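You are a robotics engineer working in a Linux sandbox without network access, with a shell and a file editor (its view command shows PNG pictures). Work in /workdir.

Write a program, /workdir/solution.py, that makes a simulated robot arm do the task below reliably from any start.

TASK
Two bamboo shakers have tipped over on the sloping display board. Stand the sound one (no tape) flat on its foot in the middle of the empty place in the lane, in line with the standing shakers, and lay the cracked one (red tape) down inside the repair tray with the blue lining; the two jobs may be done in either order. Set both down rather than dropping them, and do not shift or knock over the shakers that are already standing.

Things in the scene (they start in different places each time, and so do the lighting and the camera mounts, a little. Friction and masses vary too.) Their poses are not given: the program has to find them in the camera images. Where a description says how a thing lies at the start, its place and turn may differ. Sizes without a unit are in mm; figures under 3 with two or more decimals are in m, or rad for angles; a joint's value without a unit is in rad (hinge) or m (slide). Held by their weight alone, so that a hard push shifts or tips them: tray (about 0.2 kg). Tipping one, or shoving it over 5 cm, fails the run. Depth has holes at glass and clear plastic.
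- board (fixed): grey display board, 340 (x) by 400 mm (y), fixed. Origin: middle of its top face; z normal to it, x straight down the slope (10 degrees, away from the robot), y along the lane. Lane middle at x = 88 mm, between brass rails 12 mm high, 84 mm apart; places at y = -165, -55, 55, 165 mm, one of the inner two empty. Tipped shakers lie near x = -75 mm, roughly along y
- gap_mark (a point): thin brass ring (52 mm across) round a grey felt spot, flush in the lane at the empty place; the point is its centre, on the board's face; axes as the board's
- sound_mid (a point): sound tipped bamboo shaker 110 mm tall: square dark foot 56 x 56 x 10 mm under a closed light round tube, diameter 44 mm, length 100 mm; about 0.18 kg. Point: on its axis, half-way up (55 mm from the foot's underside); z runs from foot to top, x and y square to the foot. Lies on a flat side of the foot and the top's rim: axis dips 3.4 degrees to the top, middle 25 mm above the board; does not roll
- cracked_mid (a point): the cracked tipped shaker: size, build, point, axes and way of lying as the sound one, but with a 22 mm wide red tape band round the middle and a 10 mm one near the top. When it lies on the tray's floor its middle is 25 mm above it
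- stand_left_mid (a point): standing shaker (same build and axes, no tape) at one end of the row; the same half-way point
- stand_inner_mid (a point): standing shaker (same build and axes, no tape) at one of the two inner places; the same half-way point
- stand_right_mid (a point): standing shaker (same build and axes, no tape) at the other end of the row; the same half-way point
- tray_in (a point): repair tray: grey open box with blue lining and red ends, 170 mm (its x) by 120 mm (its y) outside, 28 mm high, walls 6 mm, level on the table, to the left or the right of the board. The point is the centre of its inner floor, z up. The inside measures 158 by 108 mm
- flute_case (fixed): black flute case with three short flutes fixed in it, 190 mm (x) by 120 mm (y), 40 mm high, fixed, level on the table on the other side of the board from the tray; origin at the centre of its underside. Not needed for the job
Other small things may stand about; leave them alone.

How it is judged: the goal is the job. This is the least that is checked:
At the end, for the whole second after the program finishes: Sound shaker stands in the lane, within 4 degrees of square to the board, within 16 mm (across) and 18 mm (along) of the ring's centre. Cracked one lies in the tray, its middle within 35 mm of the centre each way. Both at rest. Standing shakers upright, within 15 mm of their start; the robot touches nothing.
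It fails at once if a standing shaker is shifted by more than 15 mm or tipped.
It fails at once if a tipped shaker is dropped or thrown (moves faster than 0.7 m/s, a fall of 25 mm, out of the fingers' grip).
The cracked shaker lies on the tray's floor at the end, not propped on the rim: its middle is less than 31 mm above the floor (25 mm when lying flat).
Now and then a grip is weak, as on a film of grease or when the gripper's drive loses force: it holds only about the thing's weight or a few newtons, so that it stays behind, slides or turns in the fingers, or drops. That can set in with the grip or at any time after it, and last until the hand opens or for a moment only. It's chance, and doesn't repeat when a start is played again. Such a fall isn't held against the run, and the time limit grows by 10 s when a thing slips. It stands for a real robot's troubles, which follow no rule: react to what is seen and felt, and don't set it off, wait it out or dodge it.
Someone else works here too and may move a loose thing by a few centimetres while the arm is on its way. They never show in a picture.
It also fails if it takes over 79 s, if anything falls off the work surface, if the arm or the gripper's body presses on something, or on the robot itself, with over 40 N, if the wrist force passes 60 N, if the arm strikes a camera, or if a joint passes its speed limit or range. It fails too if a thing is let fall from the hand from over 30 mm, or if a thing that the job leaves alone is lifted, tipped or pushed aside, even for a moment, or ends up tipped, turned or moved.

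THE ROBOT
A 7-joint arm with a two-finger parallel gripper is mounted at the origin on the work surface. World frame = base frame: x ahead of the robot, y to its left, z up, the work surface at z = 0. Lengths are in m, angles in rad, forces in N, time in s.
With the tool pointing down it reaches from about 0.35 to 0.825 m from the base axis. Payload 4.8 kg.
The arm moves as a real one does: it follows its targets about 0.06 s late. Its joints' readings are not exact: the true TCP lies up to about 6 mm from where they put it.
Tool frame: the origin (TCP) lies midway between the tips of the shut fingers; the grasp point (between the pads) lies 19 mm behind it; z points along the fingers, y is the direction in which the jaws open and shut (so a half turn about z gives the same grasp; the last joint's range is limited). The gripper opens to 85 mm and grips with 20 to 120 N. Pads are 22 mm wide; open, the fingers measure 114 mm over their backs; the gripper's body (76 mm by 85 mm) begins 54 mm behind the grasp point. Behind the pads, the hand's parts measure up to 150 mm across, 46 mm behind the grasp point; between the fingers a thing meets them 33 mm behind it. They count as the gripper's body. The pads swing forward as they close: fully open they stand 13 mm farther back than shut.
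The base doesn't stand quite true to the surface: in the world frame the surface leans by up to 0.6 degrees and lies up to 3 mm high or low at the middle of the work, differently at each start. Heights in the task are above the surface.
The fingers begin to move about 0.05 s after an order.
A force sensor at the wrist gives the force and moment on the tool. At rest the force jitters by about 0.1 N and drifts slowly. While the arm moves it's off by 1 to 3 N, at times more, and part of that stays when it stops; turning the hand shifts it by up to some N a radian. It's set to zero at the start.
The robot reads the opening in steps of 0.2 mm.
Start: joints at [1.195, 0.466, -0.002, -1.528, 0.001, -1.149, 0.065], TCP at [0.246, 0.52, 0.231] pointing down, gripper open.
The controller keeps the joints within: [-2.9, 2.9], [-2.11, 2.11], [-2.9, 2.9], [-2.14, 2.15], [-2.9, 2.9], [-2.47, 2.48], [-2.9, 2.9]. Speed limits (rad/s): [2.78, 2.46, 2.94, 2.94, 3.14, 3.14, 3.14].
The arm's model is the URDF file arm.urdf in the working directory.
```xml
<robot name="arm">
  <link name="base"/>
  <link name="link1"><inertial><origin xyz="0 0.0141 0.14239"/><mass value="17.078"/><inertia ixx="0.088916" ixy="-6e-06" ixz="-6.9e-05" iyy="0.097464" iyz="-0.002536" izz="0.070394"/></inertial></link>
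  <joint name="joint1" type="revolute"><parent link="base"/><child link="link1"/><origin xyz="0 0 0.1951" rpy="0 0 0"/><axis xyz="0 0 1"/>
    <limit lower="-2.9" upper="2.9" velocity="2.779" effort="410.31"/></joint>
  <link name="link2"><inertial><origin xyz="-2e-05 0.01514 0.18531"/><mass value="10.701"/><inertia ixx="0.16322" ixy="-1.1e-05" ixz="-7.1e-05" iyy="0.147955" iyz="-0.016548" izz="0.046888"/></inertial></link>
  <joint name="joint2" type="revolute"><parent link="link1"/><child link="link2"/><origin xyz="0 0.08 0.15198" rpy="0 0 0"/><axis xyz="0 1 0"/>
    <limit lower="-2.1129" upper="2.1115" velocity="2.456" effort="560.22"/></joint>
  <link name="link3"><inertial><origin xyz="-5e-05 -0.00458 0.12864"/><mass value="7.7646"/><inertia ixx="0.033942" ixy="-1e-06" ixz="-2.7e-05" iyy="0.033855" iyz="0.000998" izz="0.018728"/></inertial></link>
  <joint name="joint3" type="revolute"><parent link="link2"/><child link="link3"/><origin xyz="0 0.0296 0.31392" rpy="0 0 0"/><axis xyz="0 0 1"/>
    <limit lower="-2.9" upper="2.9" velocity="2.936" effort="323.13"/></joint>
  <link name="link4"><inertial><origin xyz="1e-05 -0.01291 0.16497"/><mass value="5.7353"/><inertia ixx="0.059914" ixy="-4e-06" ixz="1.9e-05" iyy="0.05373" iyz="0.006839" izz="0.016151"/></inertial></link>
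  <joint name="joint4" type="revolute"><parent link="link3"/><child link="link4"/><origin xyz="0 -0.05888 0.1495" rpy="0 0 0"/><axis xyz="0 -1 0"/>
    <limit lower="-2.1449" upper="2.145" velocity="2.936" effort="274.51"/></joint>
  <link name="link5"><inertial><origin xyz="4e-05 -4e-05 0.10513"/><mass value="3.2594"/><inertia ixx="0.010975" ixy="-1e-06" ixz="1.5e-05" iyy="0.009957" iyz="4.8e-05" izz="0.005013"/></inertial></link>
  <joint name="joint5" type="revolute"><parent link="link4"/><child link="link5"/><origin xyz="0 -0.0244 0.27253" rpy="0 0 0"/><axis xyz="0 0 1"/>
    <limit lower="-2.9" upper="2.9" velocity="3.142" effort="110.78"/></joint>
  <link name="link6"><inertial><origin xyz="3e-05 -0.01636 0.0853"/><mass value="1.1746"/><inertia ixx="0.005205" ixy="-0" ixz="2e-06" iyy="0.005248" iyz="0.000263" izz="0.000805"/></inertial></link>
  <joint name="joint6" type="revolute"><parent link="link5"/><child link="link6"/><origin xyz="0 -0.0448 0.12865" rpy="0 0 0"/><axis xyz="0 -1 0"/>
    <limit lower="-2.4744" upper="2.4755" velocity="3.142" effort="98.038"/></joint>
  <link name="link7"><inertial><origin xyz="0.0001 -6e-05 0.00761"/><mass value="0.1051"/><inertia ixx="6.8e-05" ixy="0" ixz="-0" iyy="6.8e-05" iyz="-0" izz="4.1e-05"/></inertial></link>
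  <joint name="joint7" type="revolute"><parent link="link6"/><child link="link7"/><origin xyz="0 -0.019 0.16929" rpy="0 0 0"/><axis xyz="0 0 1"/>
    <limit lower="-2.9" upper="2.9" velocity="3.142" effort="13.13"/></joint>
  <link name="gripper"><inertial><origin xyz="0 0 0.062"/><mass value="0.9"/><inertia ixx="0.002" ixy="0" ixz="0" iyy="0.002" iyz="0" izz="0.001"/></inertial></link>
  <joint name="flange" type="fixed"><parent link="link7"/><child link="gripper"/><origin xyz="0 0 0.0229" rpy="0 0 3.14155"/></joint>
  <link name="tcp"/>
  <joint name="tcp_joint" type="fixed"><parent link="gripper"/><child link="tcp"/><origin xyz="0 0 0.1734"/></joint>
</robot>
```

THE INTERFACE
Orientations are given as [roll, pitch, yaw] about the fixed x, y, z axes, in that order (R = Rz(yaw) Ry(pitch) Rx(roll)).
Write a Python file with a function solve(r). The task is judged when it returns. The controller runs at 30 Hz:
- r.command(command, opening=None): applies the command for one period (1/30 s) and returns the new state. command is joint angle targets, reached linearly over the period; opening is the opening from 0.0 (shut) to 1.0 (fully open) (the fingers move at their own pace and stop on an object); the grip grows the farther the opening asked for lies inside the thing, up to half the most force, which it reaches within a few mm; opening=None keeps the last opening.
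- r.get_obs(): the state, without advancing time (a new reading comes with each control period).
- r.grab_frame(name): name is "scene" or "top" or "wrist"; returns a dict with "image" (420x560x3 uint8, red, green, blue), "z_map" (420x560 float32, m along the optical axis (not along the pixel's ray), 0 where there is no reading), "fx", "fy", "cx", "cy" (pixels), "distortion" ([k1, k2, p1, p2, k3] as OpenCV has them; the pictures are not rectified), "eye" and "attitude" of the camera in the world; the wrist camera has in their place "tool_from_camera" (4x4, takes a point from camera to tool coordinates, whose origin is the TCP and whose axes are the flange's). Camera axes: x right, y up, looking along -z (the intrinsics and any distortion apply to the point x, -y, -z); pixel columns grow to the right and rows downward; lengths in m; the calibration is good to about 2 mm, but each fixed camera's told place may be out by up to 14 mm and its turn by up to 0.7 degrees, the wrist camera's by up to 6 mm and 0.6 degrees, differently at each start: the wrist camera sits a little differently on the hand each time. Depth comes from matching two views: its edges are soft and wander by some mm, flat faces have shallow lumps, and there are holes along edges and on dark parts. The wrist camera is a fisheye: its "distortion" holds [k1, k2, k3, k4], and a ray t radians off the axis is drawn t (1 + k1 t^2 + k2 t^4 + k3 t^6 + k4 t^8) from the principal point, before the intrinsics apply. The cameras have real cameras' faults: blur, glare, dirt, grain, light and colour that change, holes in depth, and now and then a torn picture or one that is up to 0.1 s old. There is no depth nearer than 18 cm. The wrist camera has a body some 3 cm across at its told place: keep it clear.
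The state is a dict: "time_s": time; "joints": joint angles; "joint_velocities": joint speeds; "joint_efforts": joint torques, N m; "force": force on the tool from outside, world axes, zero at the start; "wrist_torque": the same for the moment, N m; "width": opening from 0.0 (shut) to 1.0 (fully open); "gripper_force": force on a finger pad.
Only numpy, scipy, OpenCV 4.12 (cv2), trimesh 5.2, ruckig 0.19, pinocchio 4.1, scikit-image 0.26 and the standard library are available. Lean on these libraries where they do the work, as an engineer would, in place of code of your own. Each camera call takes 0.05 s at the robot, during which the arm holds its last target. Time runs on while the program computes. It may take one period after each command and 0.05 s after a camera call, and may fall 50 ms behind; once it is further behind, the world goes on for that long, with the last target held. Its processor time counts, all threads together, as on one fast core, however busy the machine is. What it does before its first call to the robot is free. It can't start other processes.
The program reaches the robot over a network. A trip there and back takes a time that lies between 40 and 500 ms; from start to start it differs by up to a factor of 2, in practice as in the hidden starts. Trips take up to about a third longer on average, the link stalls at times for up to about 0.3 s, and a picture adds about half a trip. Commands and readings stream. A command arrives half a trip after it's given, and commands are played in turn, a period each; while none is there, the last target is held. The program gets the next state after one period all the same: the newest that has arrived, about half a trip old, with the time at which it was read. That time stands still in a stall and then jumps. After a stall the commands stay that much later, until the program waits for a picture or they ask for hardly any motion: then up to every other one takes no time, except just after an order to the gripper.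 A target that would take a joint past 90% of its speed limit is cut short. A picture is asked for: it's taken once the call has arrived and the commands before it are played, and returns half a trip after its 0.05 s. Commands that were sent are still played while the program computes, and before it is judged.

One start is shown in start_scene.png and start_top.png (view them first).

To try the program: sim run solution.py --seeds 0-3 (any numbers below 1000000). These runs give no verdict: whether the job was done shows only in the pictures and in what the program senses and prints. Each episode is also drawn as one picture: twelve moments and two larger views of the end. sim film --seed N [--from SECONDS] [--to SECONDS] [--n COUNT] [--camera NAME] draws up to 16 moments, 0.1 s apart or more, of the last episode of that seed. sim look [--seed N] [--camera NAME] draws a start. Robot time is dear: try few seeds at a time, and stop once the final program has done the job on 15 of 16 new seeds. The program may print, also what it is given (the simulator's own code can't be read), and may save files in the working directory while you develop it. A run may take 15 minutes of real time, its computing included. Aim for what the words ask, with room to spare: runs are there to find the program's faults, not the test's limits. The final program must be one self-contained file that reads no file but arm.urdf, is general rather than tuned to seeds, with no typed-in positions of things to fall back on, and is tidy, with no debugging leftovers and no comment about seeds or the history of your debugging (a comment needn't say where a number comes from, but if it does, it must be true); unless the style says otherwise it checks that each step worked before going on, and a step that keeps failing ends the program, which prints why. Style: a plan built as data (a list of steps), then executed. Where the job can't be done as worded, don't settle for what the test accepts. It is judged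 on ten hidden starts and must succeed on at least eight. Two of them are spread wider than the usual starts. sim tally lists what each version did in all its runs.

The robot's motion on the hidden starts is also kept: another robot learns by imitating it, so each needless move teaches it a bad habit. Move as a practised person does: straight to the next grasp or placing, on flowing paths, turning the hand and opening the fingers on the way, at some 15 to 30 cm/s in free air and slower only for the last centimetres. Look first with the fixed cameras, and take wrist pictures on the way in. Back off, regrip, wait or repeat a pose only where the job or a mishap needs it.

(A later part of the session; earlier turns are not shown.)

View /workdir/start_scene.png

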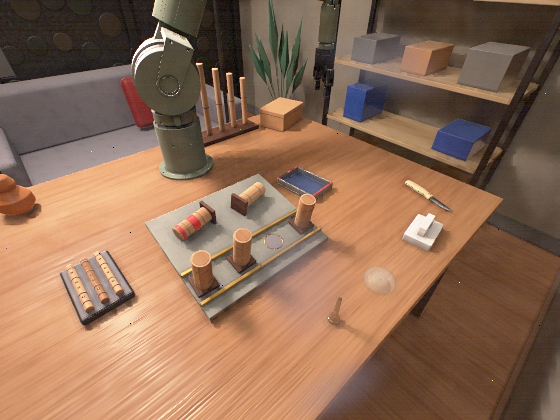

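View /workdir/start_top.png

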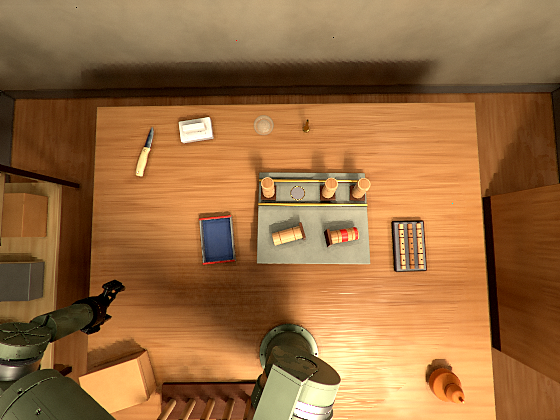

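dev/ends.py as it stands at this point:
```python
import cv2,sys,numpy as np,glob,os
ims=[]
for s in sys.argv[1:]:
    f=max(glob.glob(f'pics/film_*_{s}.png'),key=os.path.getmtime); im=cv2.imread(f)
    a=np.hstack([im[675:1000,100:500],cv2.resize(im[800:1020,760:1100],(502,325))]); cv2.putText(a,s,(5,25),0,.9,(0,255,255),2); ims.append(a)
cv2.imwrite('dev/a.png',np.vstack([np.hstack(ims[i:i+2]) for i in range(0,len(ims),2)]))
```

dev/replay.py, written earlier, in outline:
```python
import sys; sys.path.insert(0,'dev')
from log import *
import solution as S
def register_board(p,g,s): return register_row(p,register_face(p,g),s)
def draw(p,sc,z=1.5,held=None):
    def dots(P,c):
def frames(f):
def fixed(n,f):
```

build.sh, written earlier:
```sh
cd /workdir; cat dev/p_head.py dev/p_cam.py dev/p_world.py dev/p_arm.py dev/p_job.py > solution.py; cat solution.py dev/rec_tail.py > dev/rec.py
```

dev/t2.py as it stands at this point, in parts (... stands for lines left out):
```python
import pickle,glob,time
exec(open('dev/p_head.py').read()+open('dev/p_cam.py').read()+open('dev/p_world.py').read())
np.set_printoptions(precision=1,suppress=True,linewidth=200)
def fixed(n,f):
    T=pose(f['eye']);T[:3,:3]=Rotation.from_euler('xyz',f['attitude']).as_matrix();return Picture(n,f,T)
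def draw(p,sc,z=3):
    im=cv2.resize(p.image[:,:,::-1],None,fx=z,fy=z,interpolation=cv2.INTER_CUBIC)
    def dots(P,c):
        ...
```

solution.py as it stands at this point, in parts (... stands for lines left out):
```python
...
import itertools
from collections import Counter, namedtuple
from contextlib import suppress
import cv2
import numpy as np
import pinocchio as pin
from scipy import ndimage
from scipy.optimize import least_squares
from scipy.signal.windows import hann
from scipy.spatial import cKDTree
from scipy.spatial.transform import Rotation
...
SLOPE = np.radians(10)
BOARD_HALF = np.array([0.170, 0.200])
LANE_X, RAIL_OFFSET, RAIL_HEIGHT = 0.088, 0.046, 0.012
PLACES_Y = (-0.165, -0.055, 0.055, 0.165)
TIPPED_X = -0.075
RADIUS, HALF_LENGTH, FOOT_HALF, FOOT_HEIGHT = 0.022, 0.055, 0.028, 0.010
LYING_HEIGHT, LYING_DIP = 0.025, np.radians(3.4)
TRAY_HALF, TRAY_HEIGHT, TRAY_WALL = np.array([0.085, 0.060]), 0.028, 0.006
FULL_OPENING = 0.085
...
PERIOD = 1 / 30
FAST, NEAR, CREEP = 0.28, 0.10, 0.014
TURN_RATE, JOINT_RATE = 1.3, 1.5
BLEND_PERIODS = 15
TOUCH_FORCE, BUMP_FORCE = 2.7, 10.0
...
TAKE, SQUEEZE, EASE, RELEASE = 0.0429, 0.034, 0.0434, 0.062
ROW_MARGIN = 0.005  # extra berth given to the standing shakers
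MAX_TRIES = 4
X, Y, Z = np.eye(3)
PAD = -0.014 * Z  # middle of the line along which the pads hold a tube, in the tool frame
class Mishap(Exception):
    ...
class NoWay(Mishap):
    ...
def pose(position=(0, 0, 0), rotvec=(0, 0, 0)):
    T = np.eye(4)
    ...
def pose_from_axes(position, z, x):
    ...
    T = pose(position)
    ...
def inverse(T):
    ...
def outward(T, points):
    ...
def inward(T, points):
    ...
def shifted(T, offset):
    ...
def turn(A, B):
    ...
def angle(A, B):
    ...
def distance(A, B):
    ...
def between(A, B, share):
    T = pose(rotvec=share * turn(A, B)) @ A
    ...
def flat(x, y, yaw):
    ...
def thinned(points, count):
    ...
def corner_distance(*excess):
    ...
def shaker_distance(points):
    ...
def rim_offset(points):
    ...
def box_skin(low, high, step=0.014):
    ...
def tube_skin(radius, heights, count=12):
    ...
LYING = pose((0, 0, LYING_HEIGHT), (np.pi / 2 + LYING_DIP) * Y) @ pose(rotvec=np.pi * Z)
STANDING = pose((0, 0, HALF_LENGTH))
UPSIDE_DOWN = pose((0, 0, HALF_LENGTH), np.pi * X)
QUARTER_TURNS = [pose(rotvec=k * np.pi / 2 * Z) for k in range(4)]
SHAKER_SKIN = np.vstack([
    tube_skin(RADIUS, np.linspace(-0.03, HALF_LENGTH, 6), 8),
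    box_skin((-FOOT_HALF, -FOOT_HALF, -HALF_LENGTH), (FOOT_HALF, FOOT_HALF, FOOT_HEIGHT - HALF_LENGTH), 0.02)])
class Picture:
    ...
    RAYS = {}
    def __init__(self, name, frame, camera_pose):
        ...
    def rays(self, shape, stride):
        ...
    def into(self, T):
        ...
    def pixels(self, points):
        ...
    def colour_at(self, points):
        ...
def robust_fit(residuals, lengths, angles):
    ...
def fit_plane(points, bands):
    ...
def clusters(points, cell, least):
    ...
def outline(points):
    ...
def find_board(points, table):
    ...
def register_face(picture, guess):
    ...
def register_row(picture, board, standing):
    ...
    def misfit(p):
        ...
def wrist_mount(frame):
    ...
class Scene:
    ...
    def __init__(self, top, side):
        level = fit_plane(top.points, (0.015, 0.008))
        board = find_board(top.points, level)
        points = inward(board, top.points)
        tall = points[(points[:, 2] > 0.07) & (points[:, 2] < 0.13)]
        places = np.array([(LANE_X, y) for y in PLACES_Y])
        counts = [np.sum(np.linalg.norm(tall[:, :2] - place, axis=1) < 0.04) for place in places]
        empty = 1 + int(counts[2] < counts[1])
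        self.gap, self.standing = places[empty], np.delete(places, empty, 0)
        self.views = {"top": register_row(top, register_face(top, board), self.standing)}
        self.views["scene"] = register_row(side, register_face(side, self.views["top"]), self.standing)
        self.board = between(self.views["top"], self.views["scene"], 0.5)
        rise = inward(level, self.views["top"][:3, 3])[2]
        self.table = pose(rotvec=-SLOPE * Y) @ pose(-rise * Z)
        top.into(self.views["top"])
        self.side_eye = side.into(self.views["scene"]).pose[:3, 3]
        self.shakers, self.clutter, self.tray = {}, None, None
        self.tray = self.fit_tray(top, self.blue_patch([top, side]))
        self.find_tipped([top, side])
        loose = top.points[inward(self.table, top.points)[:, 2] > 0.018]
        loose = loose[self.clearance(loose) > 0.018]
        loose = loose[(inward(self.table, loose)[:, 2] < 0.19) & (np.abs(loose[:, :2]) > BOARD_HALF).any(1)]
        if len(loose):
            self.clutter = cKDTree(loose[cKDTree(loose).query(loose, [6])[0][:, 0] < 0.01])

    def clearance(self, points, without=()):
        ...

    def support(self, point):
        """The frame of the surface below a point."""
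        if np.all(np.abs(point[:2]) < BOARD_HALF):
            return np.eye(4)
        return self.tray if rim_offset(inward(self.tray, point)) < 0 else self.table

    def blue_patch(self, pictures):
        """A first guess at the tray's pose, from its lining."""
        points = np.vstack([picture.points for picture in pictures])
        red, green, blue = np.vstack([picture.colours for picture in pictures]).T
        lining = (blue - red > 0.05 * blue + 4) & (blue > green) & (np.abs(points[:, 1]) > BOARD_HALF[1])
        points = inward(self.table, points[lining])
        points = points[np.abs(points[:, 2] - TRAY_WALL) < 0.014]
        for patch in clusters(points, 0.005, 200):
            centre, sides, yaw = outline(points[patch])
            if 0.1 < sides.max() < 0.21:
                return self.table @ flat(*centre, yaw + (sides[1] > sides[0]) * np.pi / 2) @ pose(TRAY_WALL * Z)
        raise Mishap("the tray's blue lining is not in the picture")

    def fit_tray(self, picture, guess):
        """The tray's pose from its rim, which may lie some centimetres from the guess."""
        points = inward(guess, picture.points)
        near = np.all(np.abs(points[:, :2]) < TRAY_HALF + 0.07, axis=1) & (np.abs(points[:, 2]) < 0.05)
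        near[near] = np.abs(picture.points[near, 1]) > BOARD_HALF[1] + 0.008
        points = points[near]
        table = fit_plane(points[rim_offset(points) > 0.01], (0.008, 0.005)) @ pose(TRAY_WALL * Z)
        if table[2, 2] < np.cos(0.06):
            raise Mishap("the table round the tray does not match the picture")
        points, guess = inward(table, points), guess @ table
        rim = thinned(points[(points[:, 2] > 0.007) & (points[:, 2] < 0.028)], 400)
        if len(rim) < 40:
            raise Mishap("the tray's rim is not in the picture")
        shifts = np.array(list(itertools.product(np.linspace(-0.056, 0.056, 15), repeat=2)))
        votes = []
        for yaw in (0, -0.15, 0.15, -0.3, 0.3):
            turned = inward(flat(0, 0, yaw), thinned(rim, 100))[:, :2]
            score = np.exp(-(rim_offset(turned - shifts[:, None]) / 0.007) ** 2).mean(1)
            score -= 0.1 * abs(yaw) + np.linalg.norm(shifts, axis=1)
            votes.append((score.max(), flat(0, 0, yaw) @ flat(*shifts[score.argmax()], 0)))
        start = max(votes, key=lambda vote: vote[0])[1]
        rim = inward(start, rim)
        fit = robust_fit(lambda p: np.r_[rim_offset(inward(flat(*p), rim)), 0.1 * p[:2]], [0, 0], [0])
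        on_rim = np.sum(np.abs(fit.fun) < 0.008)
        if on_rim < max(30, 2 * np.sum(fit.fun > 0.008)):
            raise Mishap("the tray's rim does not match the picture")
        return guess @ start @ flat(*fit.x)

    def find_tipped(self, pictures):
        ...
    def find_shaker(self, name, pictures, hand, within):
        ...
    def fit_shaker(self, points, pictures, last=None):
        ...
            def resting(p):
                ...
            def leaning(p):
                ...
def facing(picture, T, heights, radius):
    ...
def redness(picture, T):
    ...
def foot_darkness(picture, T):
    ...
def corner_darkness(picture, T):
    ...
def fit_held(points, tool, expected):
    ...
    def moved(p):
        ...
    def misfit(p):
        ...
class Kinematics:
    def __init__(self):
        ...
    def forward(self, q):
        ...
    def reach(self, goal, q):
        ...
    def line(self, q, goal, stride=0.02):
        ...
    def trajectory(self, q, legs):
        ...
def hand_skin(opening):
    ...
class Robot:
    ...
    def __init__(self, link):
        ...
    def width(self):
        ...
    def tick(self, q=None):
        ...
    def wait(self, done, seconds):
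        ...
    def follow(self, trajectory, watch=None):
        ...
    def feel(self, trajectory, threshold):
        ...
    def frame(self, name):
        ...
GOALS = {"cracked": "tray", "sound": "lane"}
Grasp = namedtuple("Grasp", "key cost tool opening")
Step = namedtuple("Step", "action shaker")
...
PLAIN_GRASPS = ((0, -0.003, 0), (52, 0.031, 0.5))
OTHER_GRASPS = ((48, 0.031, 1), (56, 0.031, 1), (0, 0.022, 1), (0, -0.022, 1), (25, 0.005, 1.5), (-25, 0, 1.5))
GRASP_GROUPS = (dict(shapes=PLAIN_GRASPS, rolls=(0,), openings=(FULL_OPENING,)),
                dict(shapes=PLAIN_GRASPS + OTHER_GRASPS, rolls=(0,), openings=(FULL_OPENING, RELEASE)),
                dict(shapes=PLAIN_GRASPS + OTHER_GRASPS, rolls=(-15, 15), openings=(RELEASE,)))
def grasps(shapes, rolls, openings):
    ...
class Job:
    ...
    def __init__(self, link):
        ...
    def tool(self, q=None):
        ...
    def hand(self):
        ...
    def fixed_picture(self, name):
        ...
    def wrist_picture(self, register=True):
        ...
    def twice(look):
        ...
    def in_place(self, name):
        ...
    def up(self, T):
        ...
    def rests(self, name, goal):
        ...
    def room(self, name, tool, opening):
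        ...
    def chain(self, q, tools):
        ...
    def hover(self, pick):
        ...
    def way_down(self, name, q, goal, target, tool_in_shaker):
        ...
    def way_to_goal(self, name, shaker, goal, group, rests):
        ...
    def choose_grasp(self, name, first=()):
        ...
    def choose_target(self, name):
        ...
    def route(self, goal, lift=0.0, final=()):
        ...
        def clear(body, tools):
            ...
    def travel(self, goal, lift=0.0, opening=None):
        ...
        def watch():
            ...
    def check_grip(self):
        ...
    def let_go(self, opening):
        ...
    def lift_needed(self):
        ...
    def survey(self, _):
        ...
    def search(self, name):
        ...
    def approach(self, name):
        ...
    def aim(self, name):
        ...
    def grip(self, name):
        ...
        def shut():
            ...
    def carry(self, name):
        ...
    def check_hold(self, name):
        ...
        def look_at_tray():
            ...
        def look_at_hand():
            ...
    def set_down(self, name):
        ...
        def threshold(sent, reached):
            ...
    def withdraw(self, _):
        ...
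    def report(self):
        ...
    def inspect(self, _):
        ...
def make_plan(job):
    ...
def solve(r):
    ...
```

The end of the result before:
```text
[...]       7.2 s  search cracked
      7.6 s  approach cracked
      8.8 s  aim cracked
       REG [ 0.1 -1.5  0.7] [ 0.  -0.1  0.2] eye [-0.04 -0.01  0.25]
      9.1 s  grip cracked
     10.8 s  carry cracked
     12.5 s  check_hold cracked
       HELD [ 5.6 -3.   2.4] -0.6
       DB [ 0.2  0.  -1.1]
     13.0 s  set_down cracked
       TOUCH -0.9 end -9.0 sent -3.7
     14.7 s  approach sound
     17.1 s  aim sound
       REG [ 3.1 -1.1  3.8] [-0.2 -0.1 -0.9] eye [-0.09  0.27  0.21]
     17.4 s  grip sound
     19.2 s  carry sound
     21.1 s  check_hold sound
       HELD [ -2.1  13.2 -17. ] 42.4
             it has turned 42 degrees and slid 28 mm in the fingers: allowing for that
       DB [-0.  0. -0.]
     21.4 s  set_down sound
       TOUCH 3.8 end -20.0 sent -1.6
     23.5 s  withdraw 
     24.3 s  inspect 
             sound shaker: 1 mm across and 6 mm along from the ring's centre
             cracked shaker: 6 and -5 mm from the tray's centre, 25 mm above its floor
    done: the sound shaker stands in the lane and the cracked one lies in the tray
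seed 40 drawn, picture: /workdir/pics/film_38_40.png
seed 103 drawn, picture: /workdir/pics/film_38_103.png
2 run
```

```bash
cd /workdir && awk 'length>120' solution.py; python3 -m pyflakes solution.py 2>/dev/null; sim run solution.py --seeds 200-207 > dev/f2.txt; grep -v -E "^ +[0-9.]+ s  (survey|approach|aim|grip|carry|check_hold|set_down|withdraw|inspect)|printed|drawn" dev/f2.txt | sed 's/peaks (.*limit)//'; python3 dev/ends.py 200 201 202 203 204 205 206 207; sim tally | tail -4
```

View /workdir/dev/a.png

```text
seed 200: ran (19.39 s, 0.15 s of it while the program computed)
  : {'wrist_N': 25.05, 'joint_speed': 0.43}
             sound shaker: 1 mm across and 2 mm along from the ring's centre
             cracked shaker: 1 and 5 mm from the tray's centre, 25 mm above its floor
    done: the sound shaker stands in the lane and the cracked one lies in the tray
seed 201: ran (20.72 s, 0.15 s of it while the program computed)
  : {'wrist_N': 26.95, 'joint_speed': 0.47}
             sound shaker: 0 mm across and 0 mm along from the ring's centre
             cracked shaker: 1 and -4 mm from the tray's centre, 25 mm above its floor
    done: the sound shaker stands in the lane and the cracked one lies in the tray
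seed 202: ran (21.43 s, 0.15 s of it while the program computed)
  : {'wrist_N': 21.32, 'joint_speed': 0.47}
             it has turned -9 degrees and slid 8 mm in the fingers: allowing for that
             sound shaker: 0 mm across and 3 mm along from the ring's centre
             cracked shaker: -9 and -3 mm from the tray's centre, 25 mm above its floor
    done: the sound shaker stands in the lane and the cracked one lies in the tray
seed 203: ran (22.14 s, 0.15 s of it while the program computed)
  : {'wrist_N': 28.93, 'joint_speed': 0.47}; upsets: ['tray was moved 23 mm at 6.7 s']
             it has turned -0 degrees and slid 17 mm in the fingers: allowing for that
             sound shaker: -4 mm across and 4 mm along from the ring's centre
             cracked shaker: 1 and -1 mm from the tray's centre, 25 mm above its floor
    done: the sound shaker stands in the lane and the cracked one lies in the tray
seed 204: ran (19.94 s, 0.15 s of it while the program computed)
  : {'wrist_N': 19.01, 'joint_speed': 0.47}
             sound shaker: -0 mm across and 4 mm along from the ring's centre
             cracked shaker: 3 and -2 mm from the tray's centre, 25 mm above its floor
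    done: the sound shaker stands in the lane and the cracked one lies in the tray
seed 205: ran (21.32 s, 0.16 s of it while the program computed)
  : {'wrist_N': 22.32, 'joint_speed': 0.64}; upsets: ['tray was moved 21 mm at 7.2 s']
             sound shaker: -1 mm across and 1 mm along from the ring's centre
             cracked shaker: -3 and 8 mm from the tray's centre, 25 mm above its floor
    done: the sound shaker stands in the lane and the cracked one lies in the tray
seed 206: ran (20.87 s, 0.14 s of it while the program computed)
  : {'wrist_N': 24.23, 'joint_speed': 0.58}; upsets: ['tray was moved 22 mm at 6.8 s']
             sound shaker: -2 mm across and 3 mm along from the ring's centre
             cracked shaker: 5 and 3 mm from the tray's centre, 25 mm above its floor
    done: the sound shaker stands in the lane and the cracked one lies in the tray
seed 207: ran (22.1 s, 0.15 s of it while the program computed)
  : {'wrist_N': 21.09, 'joint_speed': 0.46}; upsets: ['tray was moved 16 mm at 4.7 s']
             sound shaker: 1 mm across and 5 mm along from the ring's centre
             cracked shaker: 3 and -2 mm from the tray's centre, 25 mm above its floor
    done: the sound shaker stands in the lane and the cracked one lies in the tray
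8 run
version 15, dev/x3.py: 1 runs, on seeds 103; peak wrist force 23 N, highest fall 0 mm, largest shift of a thing to be left alone 0 mm
version 16, dev/x3.py: 1 runs, on seeds 103; peak wrist force 20 N, highest fall 0 mm, largest shift of a thing to be left alone 0 mm
version 17, dev/x3.py: 2 runs, on seeds 40,103; peak wrist force 22 N, highest fall 10 mm, largest shift of a thing to be left alone 0 mm
version 18, solution.py as it stands: 8 runs, on seeds 200-207; peak wrist force 29 N, highest fall 0 mm, largest shift of a thing to be left alone 0 mm
```

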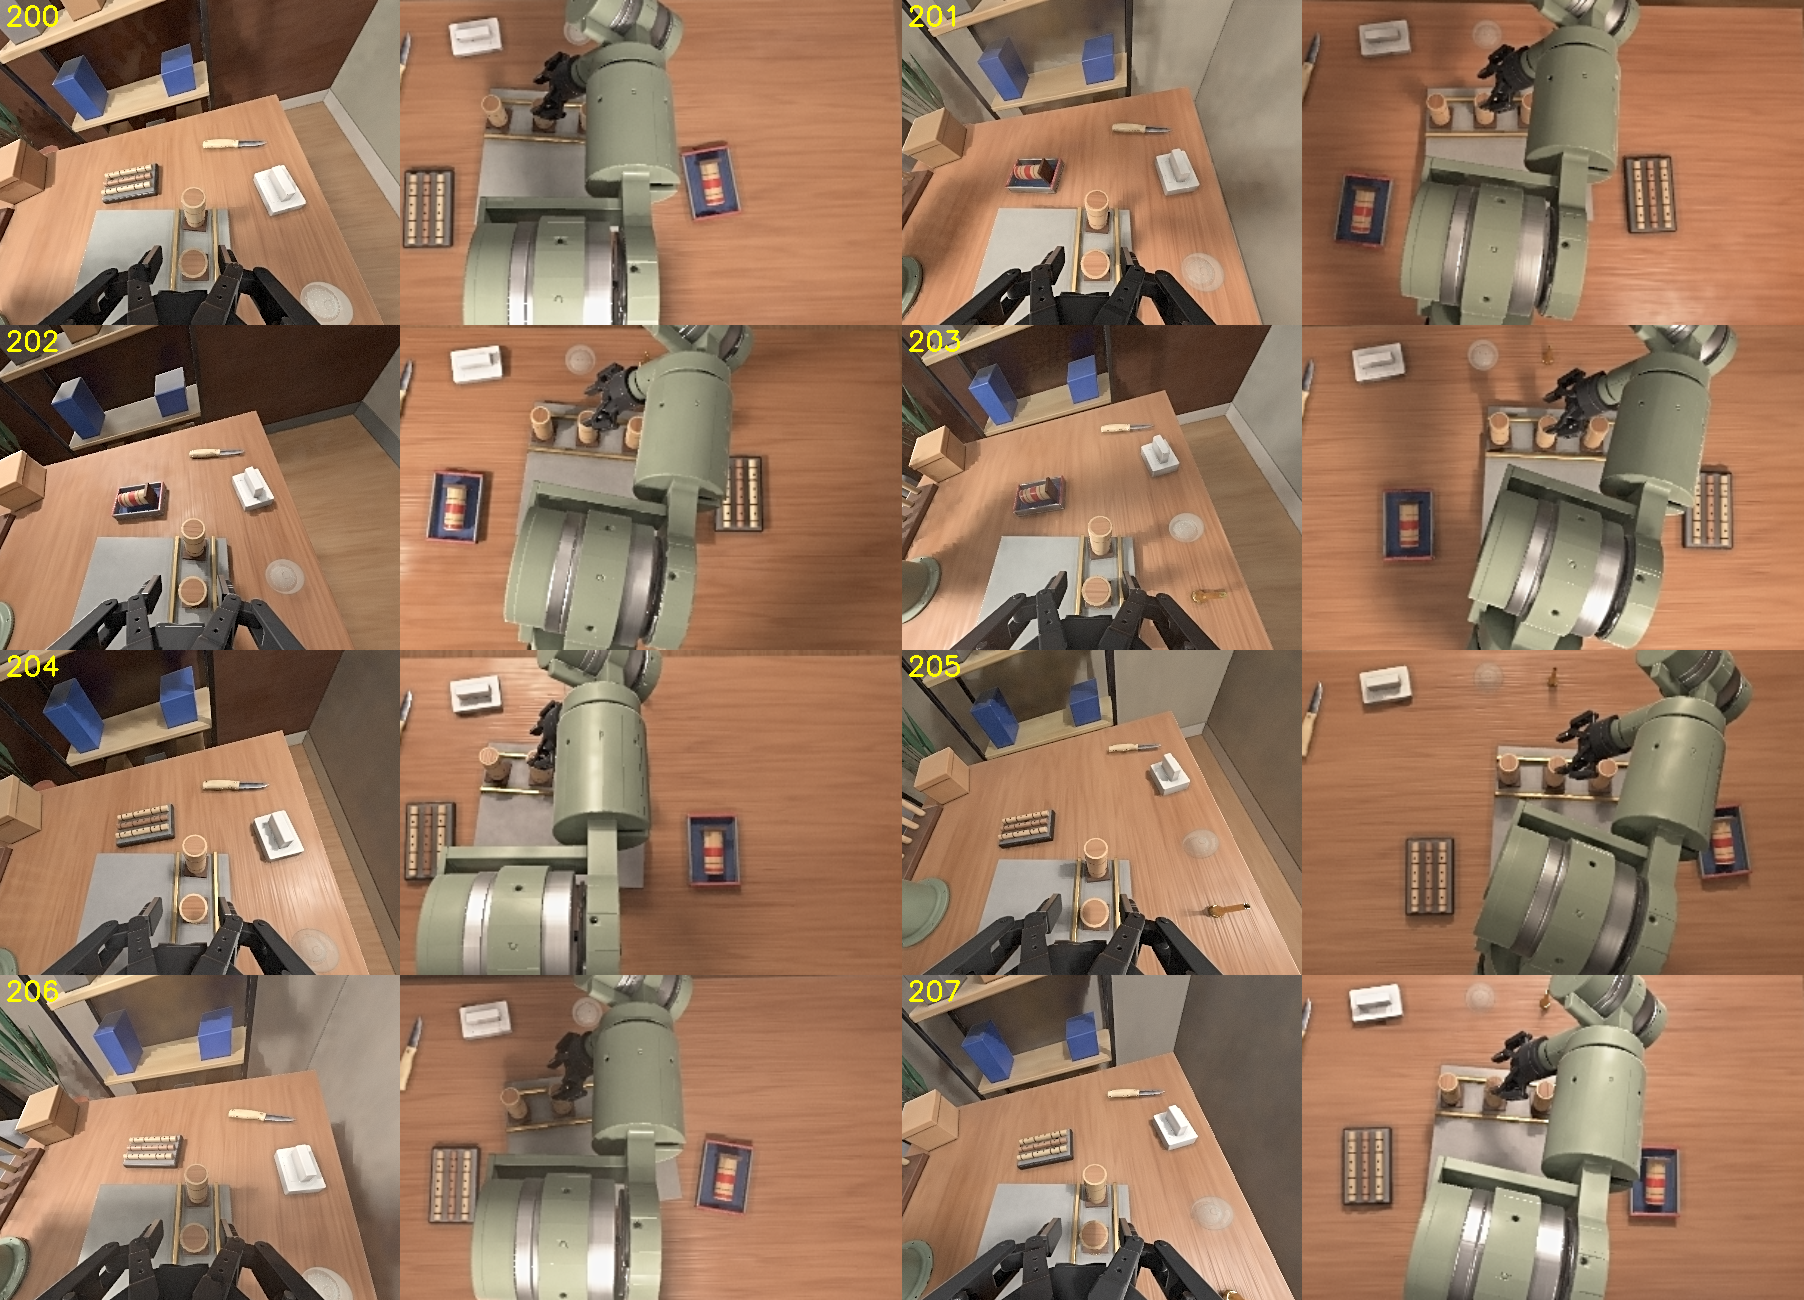

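```bash
cd /workdir && sim run solution.py --seeds 208-215 > dev/f3.txt; grep -v -E "^ +[0-9.]+ s  (survey|approach|aim|grip|carry|check_hold|set_down|withdraw|inspect)|printed|drawn" dev/f3.txt | sed 's/peaks (.*limit)//'; python3 dev/ends.py 208 209 210 211 212 213 214 215; sim tally | tail -8
```

View /workdir/dev/a.png

```text
seed 208: ran (20.72 s, 0.15 s of it while the program computed)
  : {'wrist_N': 19.64, 'joint_speed': 0.46}
             sound shaker: 1 mm across and 8 mm along from the ring's centre
             cracked shaker: 0 and 2 mm from the tray's centre, 25 mm above its floor
    done: the sound shaker stands in the lane and the cracked one lies in the tray
seed 209: ran (13.81 s, 0.2 s of it while the program computed)
  : {'wrist_N': 13.54, 'joint_speed': 0.34}
             survey failed: the tray's rim is not in the picture
             survey failed: the tray's rim is not in the picture
             check_hold failed: the tray's rim does not match the picture
             check_hold failed: the tray's rim does not match the picture
             check_hold failed: the tray's rim does not match the picture
             check_hold failed: the tray's rim does not match the picture
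    stopping: check_hold has failed 4 times
seed 210: ran (22.79 s, 0.15 s of it while the program computed)
  : {'wrist_N': 19.79, 'joint_speed': 0.47}; upsets: ['tray was moved 23 mm at 8.3 s']
             sound shaker: 1 mm across and 2 mm along from the ring's centre
             cracked shaker: -9 and -5 mm from the tray's centre, 25 mm above its floor
    done: the sound shaker stands in the lane and the cracked one lies in the tray
seed 211: ran (21.33 s, 0.14 s of it while the program computed)
  : {'wrist_N': 19.81, 'joint_speed': 0.43}; upsets: ['tray was moved 22 mm at 7.0 s']
             sound shaker: 1 mm across and 5 mm along from the ring's centre
             cracked shaker: 4 and -1 mm from the tray's centre, 25 mm above its floor
    done: the sound shaker stands in the lane and the cracked one lies in the tray
seed 212: ran (21.49 s, 0.15 s of it while the program computed)
  : {'wrist_N': 22.02, 'joint_speed': 0.4}
             sound shaker: -0 mm across and 3 mm along from the ring's centre
             cracked shaker: 2 and 2 mm from the tray's centre, 25 mm above its floor
    done: the sound shaker stands in the lane and the cracked one lies in the tray
seed 213: ran (21.02 s, 0.15 s of it while the program computed)
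  : {'wrist_N': 19.54, 'joint_speed': 0.47}
             sound shaker: 0 mm across and 3 mm along from the ring's centre
             cracked shaker: -5 and 0 mm from the tray's centre, 25 mm above its floor
    done: the sound shaker stands in the lane and the cracked one lies in the tray
seed 214: ran (21.43 s, 0.15 s of it while the program computed)
  : {'wrist_N': 20.69, 'joint_speed': 0.47}; upsets: ['tray was moved 24 mm at 7.5 s']
             sound shaker: 2 mm across and 4 mm along from the ring's centre
             cracked shaker: -6 and -2 mm from the tray's centre, 25 mm above its floor
    done: the sound shaker stands in the lane and the cracked one lies in the tray
seed 215: ran (24.57 s, 0.15 s of it while the program computed)
  : {'wrist_N': 20.29, 'joint_speed': 0.58}; upsets: ['tray was moved 25 mm at 6.4 s']
             carry failed: the sound shaker slipped out of the fingers
     14.8 s  search sound
             it has turned 11 degrees and slid 6 mm in the fingers: allowing for that
             sound shaker: -1 mm across and 1 mm along from the ring's centre
             cracked shaker: 1 and 3 mm from the tray's centre, 25 mm above its floor
    done: the sound shaker stands in the lane and the cracked one lies in the tray
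8 run
version 11, solution.py: 8 runs, on seeds 100-107; peak wrist force 23 N, highest fall 0 mm, largest shift of a thing to be left alone 0 mm
version 12, dev/x1.py: 1 runs, on seeds 103; peak wrist force 22 N, highest fall 13 mm, largest shift of a thing to be left alone 0 mm
version 13, dev/x1.py: 1 runs, on seeds 103; peak wrist force 21 N, highest fall 3 mm, largest shift of a thing to be left alone 0 mm
version 14, dev/x3.py: 1 runs, on seeds 103; peak wrist force 21 N, highest fall 0 mm, largest shift of a thing to be left alone 0 mm
version 15, dev/x3.py: 1 runs, on seeds 103; peak wrist force 23 N, highest fall 0 mm, largest shift of a thing to be left alone 0 mm
version 16, dev/x3.py: 1 runs, on seeds 103; peak wrist force 20 N, highest fall 0 mm, largest shift of a thing to be left alone 0 mm
version 17, dev/x3.py: 2 runs, on seeds 40,103; peak wrist force 22 N, highest fall 10 mm, largest shift of a thing to be left alone 0 mm
version 18, solution.py as it stands: 16 runs, on seeds 200-215; peak wrist force 29 N, highest fall 6 mm, largest shift of a thing to be left alone 0 mm
```

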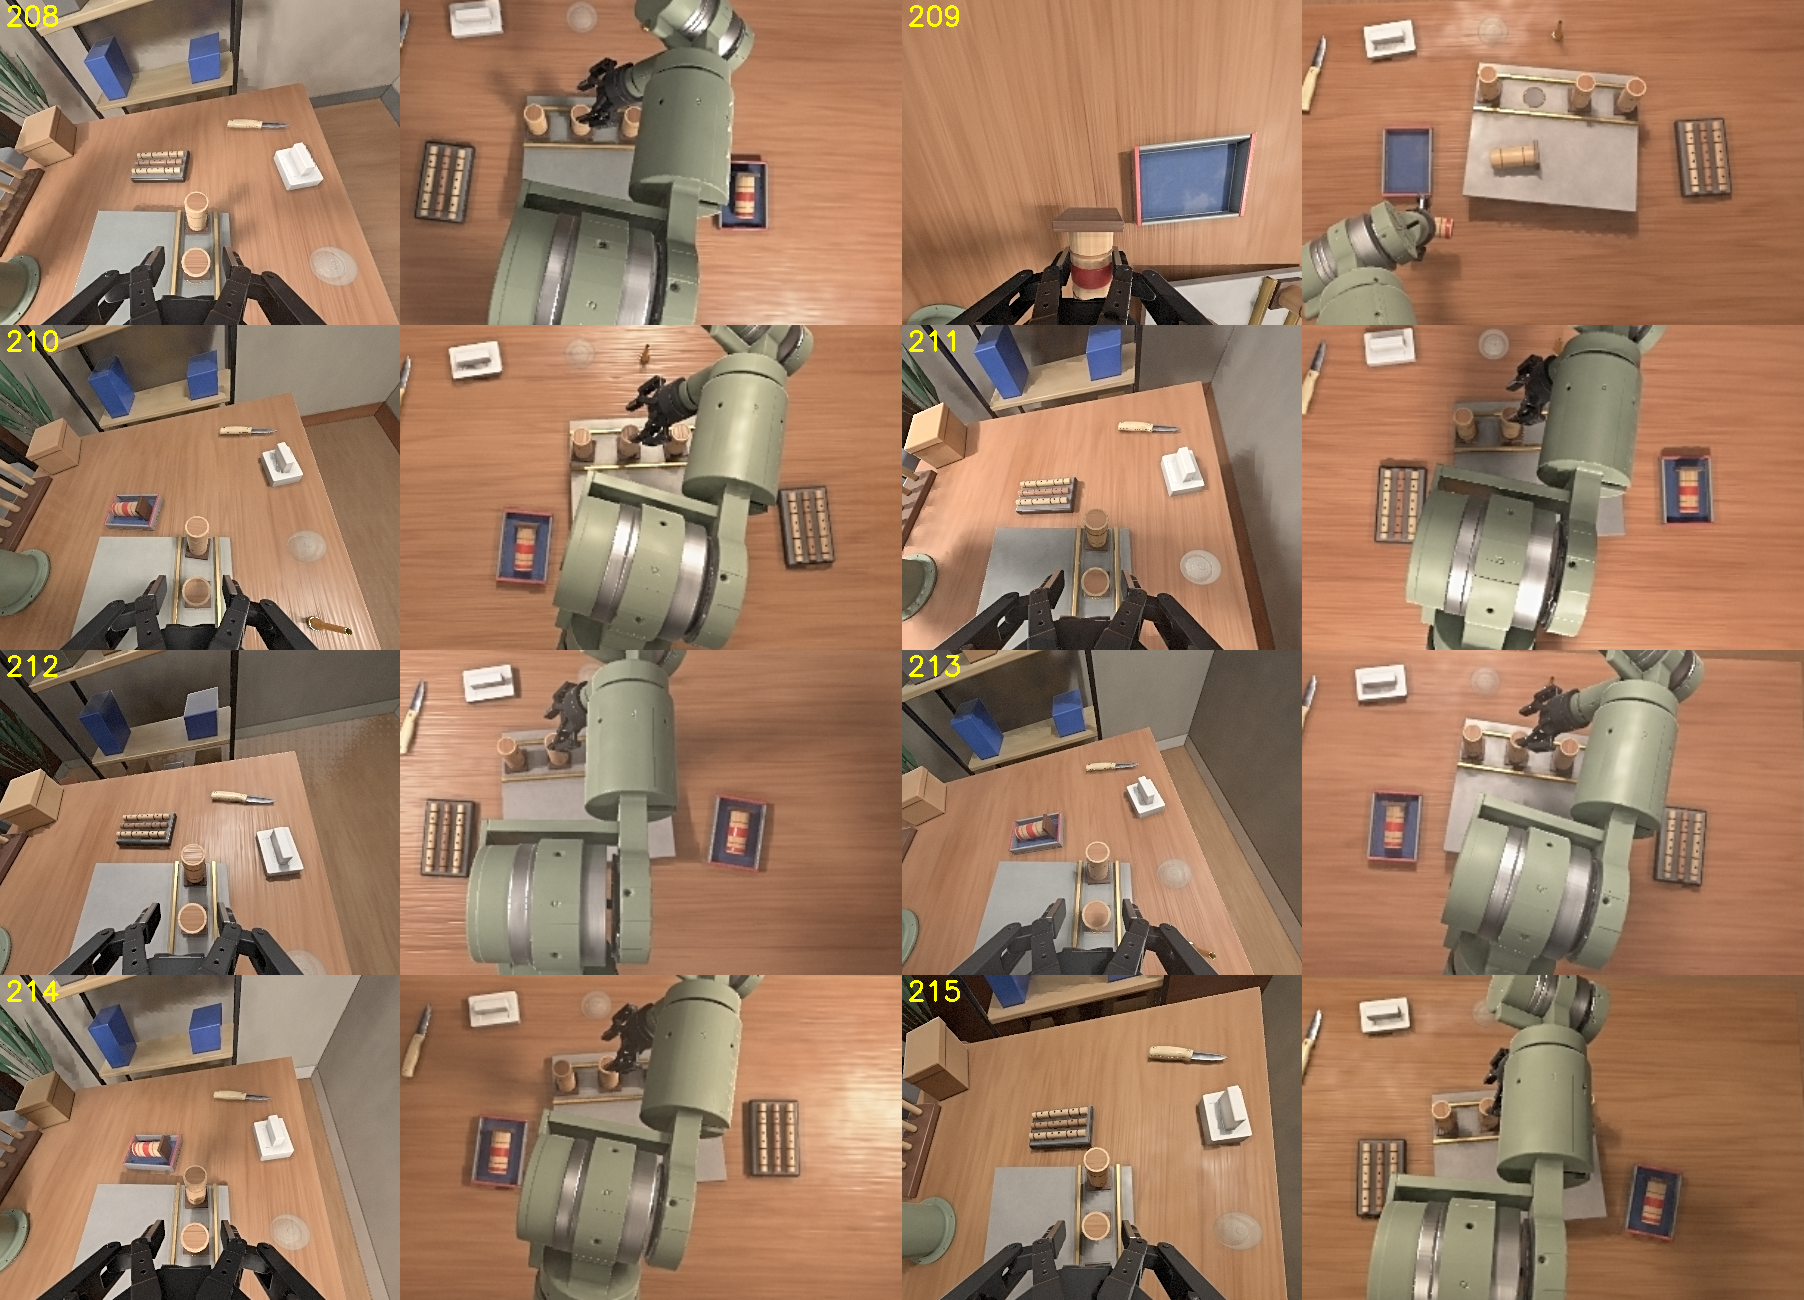

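```bash
cd /workdir && grep -A32 "^seed 209: " dev/f3.txt; sim look --seed 209 --camera top; sim look --seed 209 --camera scene; ls -t pics | head -3
```

```text
seed 209: ran (13.81 s, 0.2 s of it while the program computed)
  peaks (forces smoothed over 0.04 s; joint_speed as a share of its limit): {'wrist_N': 13.54, 'joint_speed': 0.34}
  printed:
      0.0 s  survey 
             survey failed: the tray's rim is not in the picture
      0.6 s  survey 
             survey failed: the tray's rim is not in the picture
      1.3 s  survey 
      1.9 s  approach cracked
      5.1 s  aim cracked
      5.3 s  grip cracked
      7.0 s  carry cracked
      9.2 s  check_hold cracked
             check_hold failed: the tray's rim does not match the picture
      9.7 s  carry cracked
     10.2 s  check_hold cracked
             check_hold failed: the tray's rim does not match the picture
     10.6 s  carry cracked
     11.1 s  check_hold cracked
             check_hold failed: the tray's rim does not match the picture
     11.5 s  carry cracked
     12.0 s  check_hold cracked
             check_hold failed: the tray's rim does not match the picture
    stopping: check_hold has failed 4 times
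seed 210: ran (22.79 s, 0.15 s of it while the program computed)
  peaks (forces smoothed over 0.04 s; joint_speed as a share of its limit): {'wrist_N': 19.79, 'joint_speed': 0.47}; upsets: ['tray was moved 23 mm at 8.3 s']
  printed:
      0.0 s  survey 
      0.9 s  approach cracked
      4.1 s  aim cracked
      4.4 s  grip cracked
      6.2 s  carry cracked
      9.0 s  check_hold cracked
picture: /workdir/pics/look_25.png
picture: /workdir/pics/look_26.png
look_26.png
look_25.png
film_54_215.png
```

View /workdir/pics/look_25.png

View /workdir/pics/look_26.png

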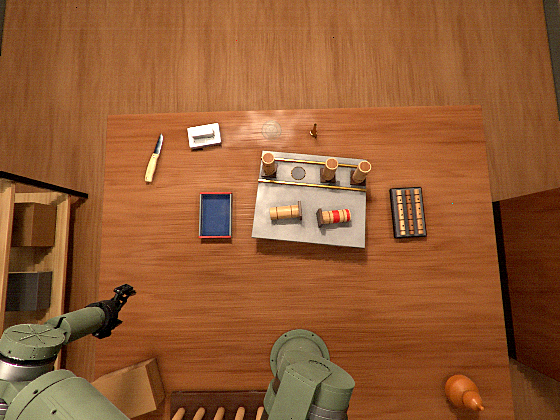

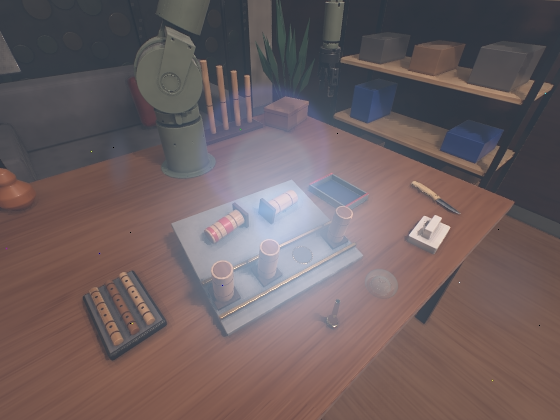

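```bash
cd /workdir && cp solution.py dev/tested.py && python3 - <<'EOF'
def sub(f,a,b):
    s=open(f).read(); assert s.count(a)==1,(f,a,s.count(a)); open(f,'w').write(s.replace(a,b))
s=open('dev/p_world.py').read()
i=s.index('    def blue_patch('); j=s.index('    def fit_tray(')
s=s[:i]+'''    def blue_patches(self, picture):
        """Guesses at the tray's pose, from the patches that have the colour and size of its lining."""
        red, green, blue = picture.colours.T
        lining = (blue - red > 0.05 * blue + 4) & (blue > green) & (np.abs(picture.points[:, 1]) > BOARD_HALF[1])
        points = inward(self.table, picture.points[lining])
        points = points[np.abs(points[:, 2] - TRAY_WALL) < 0.014]
        for patch in clusters(points, 0.005, 200):
            centre, sides, yaw = outline(points[patch])
            if 0.1 < sides.max() < 0.21:
                yield self.table @ flat(*centre, yaw + (sides[1] > sides[0]) * np.pi / 2) @ pose(TRAY_WALL * Z)

    def find_tray(self, top, side):
        """The blue patch with the most rim round it, since glare can make the bare table look blue too."""
        def rim_points(tray):
            points = inward(tray, top.points)
            return np.sum((np.abs(rim_offset(points)) < 0.008) & (points[:, 2] > 0.007) & (points[:, 2] < 0.028))

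        trays = []
        for guess in (*self.blue_patches(top), *self.blue_patches(side)):
            with suppress(Mishap):
                trays.append(self.fit_tray(top, guess))
        if not trays:
            raise Mishap("the tray is not in the picture")
        return max(trays, key=rim_points)

'''+s[j:]
open('dev/p_world.py','w').write(s)
sub('dev/p_world.py','self.fit_tray(top, self.blue_patch([top, side]))','self.find_tray(top, side)')
EOF
sh dev/build.sh; diff dev/tested.py solution.py | grep -c '^[<>]'; awk 'length>120' solution.py
cat > dev/t20.py <<'EOF'
# tested version against the present one, on recorded surveys, plain and with painted-on bluish glare
import sys; sys.path.insert(0,'dev')
from replay import *
import tested as O, time
from multiprocessing import Pool
def scene(m,F):
    fx=lambda n,f: m.Picture(n,f,pose(f['eye'],Rotation.from_euler('xyz',f['attitude']).as_rotvec()))
    m.Picture.RAYS.clear()
    try: return m.Scene(fx('top',F[0]),fx('scene',F[1]))
    except m.Mishap as e: return str(e)
def glare(f,rng):
    v,u=np.mgrid[:420,:560]; c=(rng.uniform(150,410),rng.uniform(130,290)); s=rng.uniform(45,100)
    g=rng.uniform(.5,1)*np.exp(-((u-c[0])**2+(v-c[1])**2)/2/s**2)[...,None]
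    im=f['image']/255.*.6+.03
    return dict(f,image=(255*np.clip(im+g*np.array([.33,.42,.62]),0,1)).astype(np.uint8))
def verdict(sc,ref):
    if isinstance(sc,str): return sc
    if distance(sc.tray,ref.tray)>.008: return 'WRONG TRAY'
    if any(distance(sc.shakers[n],ref.shakers[n])>.01 or angle(sc.shakers[n],ref.shakers[n])>.3 for n in GOALS): return 'WRONG SHAKER'
    return 'ok'
def one(f):
    F=[x[1] for x in frames(f)[:2]]; t=time.process_time(); a=scene(O,F); t1=time.process_time(); b=scene(S,F); t2=time.process_time()
    rng=np.random.default_rng(int(f[-8:-4])); res=[]
    for k in range(12):
        G=list(F); G[k%2]=glare(G[k%2],rng); res.append((verdict(scene(O,G),a),verdict(scene(S,G),a)))
    same=np.allclose(a.board,b.board) and all(np.allclose(a.shakers[n],b.shakers[n]) for n in GOALS)
    return f[-9:-4],round(1e3*distance(a.tray,b.tray),1),round(np.degrees(angle(a.tray,b.tray)),1),same,round(1e3*(t2-2*t1+t)),res
with Pool(4) as p: R=p.map(one,logs())
for r in R: print(*r[:5])
print('tested',Counter(x[0] for r in R for x in r[5])); print('now',Counter(x[1] for r in R for x in r[5]))
EOF
python3 dev/t20.py
```

```text
30
_4513 0.2 0.1 True -2
_5253 0.2 0.1 True -75
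_5861 0.2 0.1 True -19
_5860 0.1 0.4 True -36
_7090 0.1 0.1 True 46
_7089 0.2 0.1 True 1
_9186 1.2 0.1 True 6
_9189 0.2 0.2 True -23
_9190 0.0 0.0 True 51
_9185 0.1 0.1 True 22
14109 0.0 0.0 True 34
15442 0.2 0.1 True 36
18694 0.5 0.2 True -8
18691 0.0 0.0 True 4
18690 0.3 0.1 True 9
18693 0.1 0.1 True 14
20700 0.1 0.1 True -51
20961 0.0 0.0 True 37
_7391 0.1 0.7 True -21
_8422 0.1 0.7 True 32
_9276 0.1 0.7 True -39
10582 0.1 0.1 True 68
10579 0.1 0.7 True 12
tested Counter({'ok': 256, "the tray's blue lining is not in the picture": 11, "the tray's rim does not match the picture": 6, 'WRONG TRAY': 3})
now Counter({'ok': 269, 'WRONG TRAY': 7})
```

```bash
cd /workdir && cat > dev/t21.py <<'EOF'
exec(open('dev/t20.py').read().split('def one')[0])
ft=S.Scene.fit_tray; C=[]
def spy(s,p,g):
    try: T=ft(s,p,g)
    except Mishap as e: C.append((g,None,str(e))); raise
    P=inward(T,p.points); C.append((g,T,int(np.sum((np.abs(rim_offset(P))<.008)&(P[:,2]>.007)&(P[:,2]<.028))))); return T
S.Scene.fit_tray=spy
def one(f):
    F=[x[1] for x in frames(f)[:2]]; a=scene(S,F); n0=[c[2] for c in C]; rng=np.random.default_rng(int(f[-8:-4])); out=[]
    for k in range(12):
        G=list(F); G[k%2]=glare(G[k%2],rng); C.clear(); b=scene(S,G)
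        if verdict(b,a)!='ok': out.append((f[-9:-4],k%2,n0,[(show(inverse(a.tray)@g)[[0,1,5]],None if T is None else show(inverse(a.tray)@T)[[0,1,5]],n) for g,T,n in C]))
    C.clear(); return out
with Pool(4) as p:
    for o in p.map(one,logs()):
        for x in o: print(x)
EOF
python3 dev/t21.py
```

```text
('_9186', 0, [351, 324], [(array([-0.9, -1. ,  5.2]), array([-0. ,  0.1,  0.1]), 351), (array([ 20.4, 699.3,  -4.9]), array([ 23. , 716.8,  -9. ]), 427), (array([-7.8,  1.7, -1.3]), array([-0.1, -0.2,  0.1]), 324)])
('_9189', 1, [376, 375], [(array([-0.3,  1.8, -0.3]), array([0., 0., 0.]), 376), (array([-13.9,  13.3,   1.5]), array([ 0.1, -0.3, -0.7]), 376), (array([ 141.8, -687.1,    9.6]), array([ 110. , -692.5,    8.9]), 422)])
('14109', 1, [358, 358], [(array([-0.1,  2.6,  1.1]), array([-0.,  0., -0.]), 358), (array([-15.9,  20.1,  -3.4]), array([ 0., -0.,  0.]), 354), (array([ 108.8, -745.9,   15.5]), array([ 107.3, -690.1,    2.9]), 396)])
('18694', 0, [361, 358], [(array([ 1.4, -1.8, -0.7]), array([ 0.2, -0.1, -0.3]), 362), (array([-168.5,  624.8,   -6.2]), array([-168.9,  677. ,   15.3]), 403), (array([-11.2,  -2.5,  -1.1]), array([ 0.1, -0.1,  0.4]), 358)])
('18694', 0, [361, 358], [(array([ 1.4, -1.8, -0.7]), array([ 0.2, -0.3, -0.5]), 368), (array([-163. ,  653.7,   13.9]), array([-167.6,  674.7,   14.9]), 403), (array([-11.2,  -2.5,  -1.1]), array([ 0.1, -0.1,  0.4]), 358)])
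('18694', 0, [361, 358], [(array([ 1.3, -1.1, -0.2]), array([ 0.2,  0.1, -0.2]), 358), (array([-165.2,  653.9,   15.3]), array([-168.7,  674.7,   16.9]), 393), (array([-11.2,  -2.5,  -1.1]), array([ 0.1, -0.1,  0.4]), 358)])
('20961', 1, [373, 371], [(array([ 0.6,  3.4, -1.5]), array([ 0.,  0., -0.]), 373), (array([-202.7, -675.8,  108.3]), None, "the tray's rim does not match the picture"), (array([-5.6, 19.6, -0.2]), array([ 0.1, -0.2,  0.2]), 366), (array([  30.3, -721.7,   87. ]), array([ -35. , -752. ,   85.4]), 306), (array([ -84.7, -785. ,    0.6]), array([ -62.6, -726.1,   -1.4]), 406)])
```

```bash
cd /workdir && python3 - <<'EOF'
def sub(f,a,b):
    s=open(f).read(); assert s.count(a)==1,(f,a,s.count(a)); open(f,'w').write(s.replace(a,b))
sub('dev/p_world.py','''        """The blue patch with the most rim round it, since glare can make the bare table look blue too."""
        def rim_points(tray):
            points = inward(tray, top.points)
            return np.sum((np.abs(rim_offset(points)) < 0.008) & (points[:, 2] > 0.007) & (points[:, 2] < 0.028))
''','''        """The blue patch that is most like a hollow with a rim, since glare can make other things look blue."""
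        def likeness(tray):
            points = inward(tray, top.points)
            offsets = rim_offset(points[points[:, 2] > 0.007])
            return np.sum(np.abs(offsets) < 0.008) - np.sum(offsets < -0.012)
''')
sub('dev/p_world.py','key=rim_points','key=likeness')
EOF
sh dev/build.sh; awk 'length>120' solution.py; sed -i 's/range(12)/range(24)/' dev/t20.py; python3 dev/t20.py; diff dev/tested.py solution.py; python3 dev/t5.py usual
cat > dev/t22.py <<'EOF'
# the real survey step, fed with recorded frames
import sys; sys.path.insert(0,'dev')
from replay import *
n=0
for f in logs():
    F=frames(f)[:3]
    class L:
        def get_obs(s): return F[0][2]
        def grab_frame(s,name): return next(x[1] for x in F if x[0]==name)
    Picture.RAYS.clear(); j=Job(L()); j.survey(None); j.choose_grasp('cracked'); assert j.goal=='tray'; n+=1
print(n,'surveys and first plans ok')
EOF
python3 dev/t22.py; grep -n -i -E "seed|debug|TODO" solution.py; grep -h "^seed .*ran" dev/f2.txt dev/f3.txt | awk '{print $2,$4}' | tr '\n' ' '
```

```text
_4513 0.2 0.1 True -4
_5253 0.2 0.1 True 31
_5861 0.2 0.1 True -90
_5860 0.1 0.4 True -35
_7090 0.1 0.4 True 6
_7089 0.2 0.1 True 0
_9186 1.2 0.1 True -1
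_9189 0.2 0.2 True 92
_9190 0.0 0.0 True 42
_9185 0.1 0.1 True 45
14109 0.0 0.0 True 24
15442 0.2 0.1 True -40
18694 0.5 0.2 True -63
18691 0.2 0.2 True -17
18690 0.3 0.1 True 11
18693 0.1 0.1 True -53
20700 0.1 0.1 True -7
20961 0.0 0.0 True 26
_7391 0.2 0.5 True 0
_8422 0.2 0.5 True -19
_9276 0.2 0.5 True 45
10582 0.1 0.1 True -71
10579 0.2 0.5 True 2
tested Counter({'ok': 515, "the tray's blue lining is not in the picture": 20, "the tray's rim does not match the picture": 11, 'WRONG TRAY': 6})
now Counter({'ok': 552})
361c361
<         self.tray = self.fit_tray(top, self.blue_patch([top, side]))
---
>         self.tray = self.find_tray(top, side)
394,399c394,398
<     def blue_patch(self, pictures):
<         """A first guess at the tray's pose, from its lining."""
<         points = np.vstack([picture.points for picture in pictures])
<         red, green, blue = np.vstack([picture.colours for picture in pictures]).T
<         lining = (blue - red > 0.05 * blue + 4) & (blue > green) & (np.abs(points[:, 1]) > BOARD_HALF[1])
<         points = inward(self.table, points[lining])
---
>     def blue_patches(self, picture):
>         """Guesses at the tray's pose, from the patches that have the colour and size of its lining."""
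>         red, green, blue = picture.colours.T
>         lining = (blue - red > 0.05 * blue + 4) & (blue > green) & (np.abs(picture.points[:, 1]) > BOARD_HALF[1])
>         points = inward(self.table, picture.points[lining])
404,405c403,418
<                 return self.table @ flat(*centre, yaw + (sides[1] > sides[0]) * np.pi / 2) @ pose(TRAY_WALL * Z)
<         raise Mishap("the tray's blue lining is not in the picture")
---
>                 yield self.table @ flat(*centre, yaw + (sides[1] > sides[0]) * np.pi / 2) @ pose(TRAY_WALL * Z)
> 
>     def find_tray(self, top, side):
>         """The blue patch that is most like a hollow with a rim, since glare can make other things look blue."""
>         def likeness(tray):
>             points = inward(tray, top.points)
>             offsets = rim_offset(points[points[:, 2] > 0.007])
>             return np.sum(np.abs(offsets) < 0.008) - np.sum(offsets < -0.012)
> 
>         trays = []
>         for guess in (*self.blue_patches(top), *self.blue_patches(side)):
>             with suppress(Mishap):
>                 trays.append(self.fit_tray(top, guess))
>         if not trays:
>             raise Mishap("the tray is not in the picture")
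>         return max(trays, key=likeness)
usual gave up [] detours 0 of 120 time [16.2  16.83 17.53 18.2 ] row clearance [(9, 'set_down sound'), (9, 'set_down sound'), (9, 'set_down sound')] q3 [0.14 0.62 1.01]
    []
23 surveys and first plans ok
200: (19.39 201: (20.72 202: (21.43 203: (22.14 204: (19.94 205: (21.32 206: (20.87 207: (22.1 208: (20.72 209: (13.81 210: (22.79 211: (21.33 212: (21.49 213: (21.02 214: (21.43 215: (24.57
```

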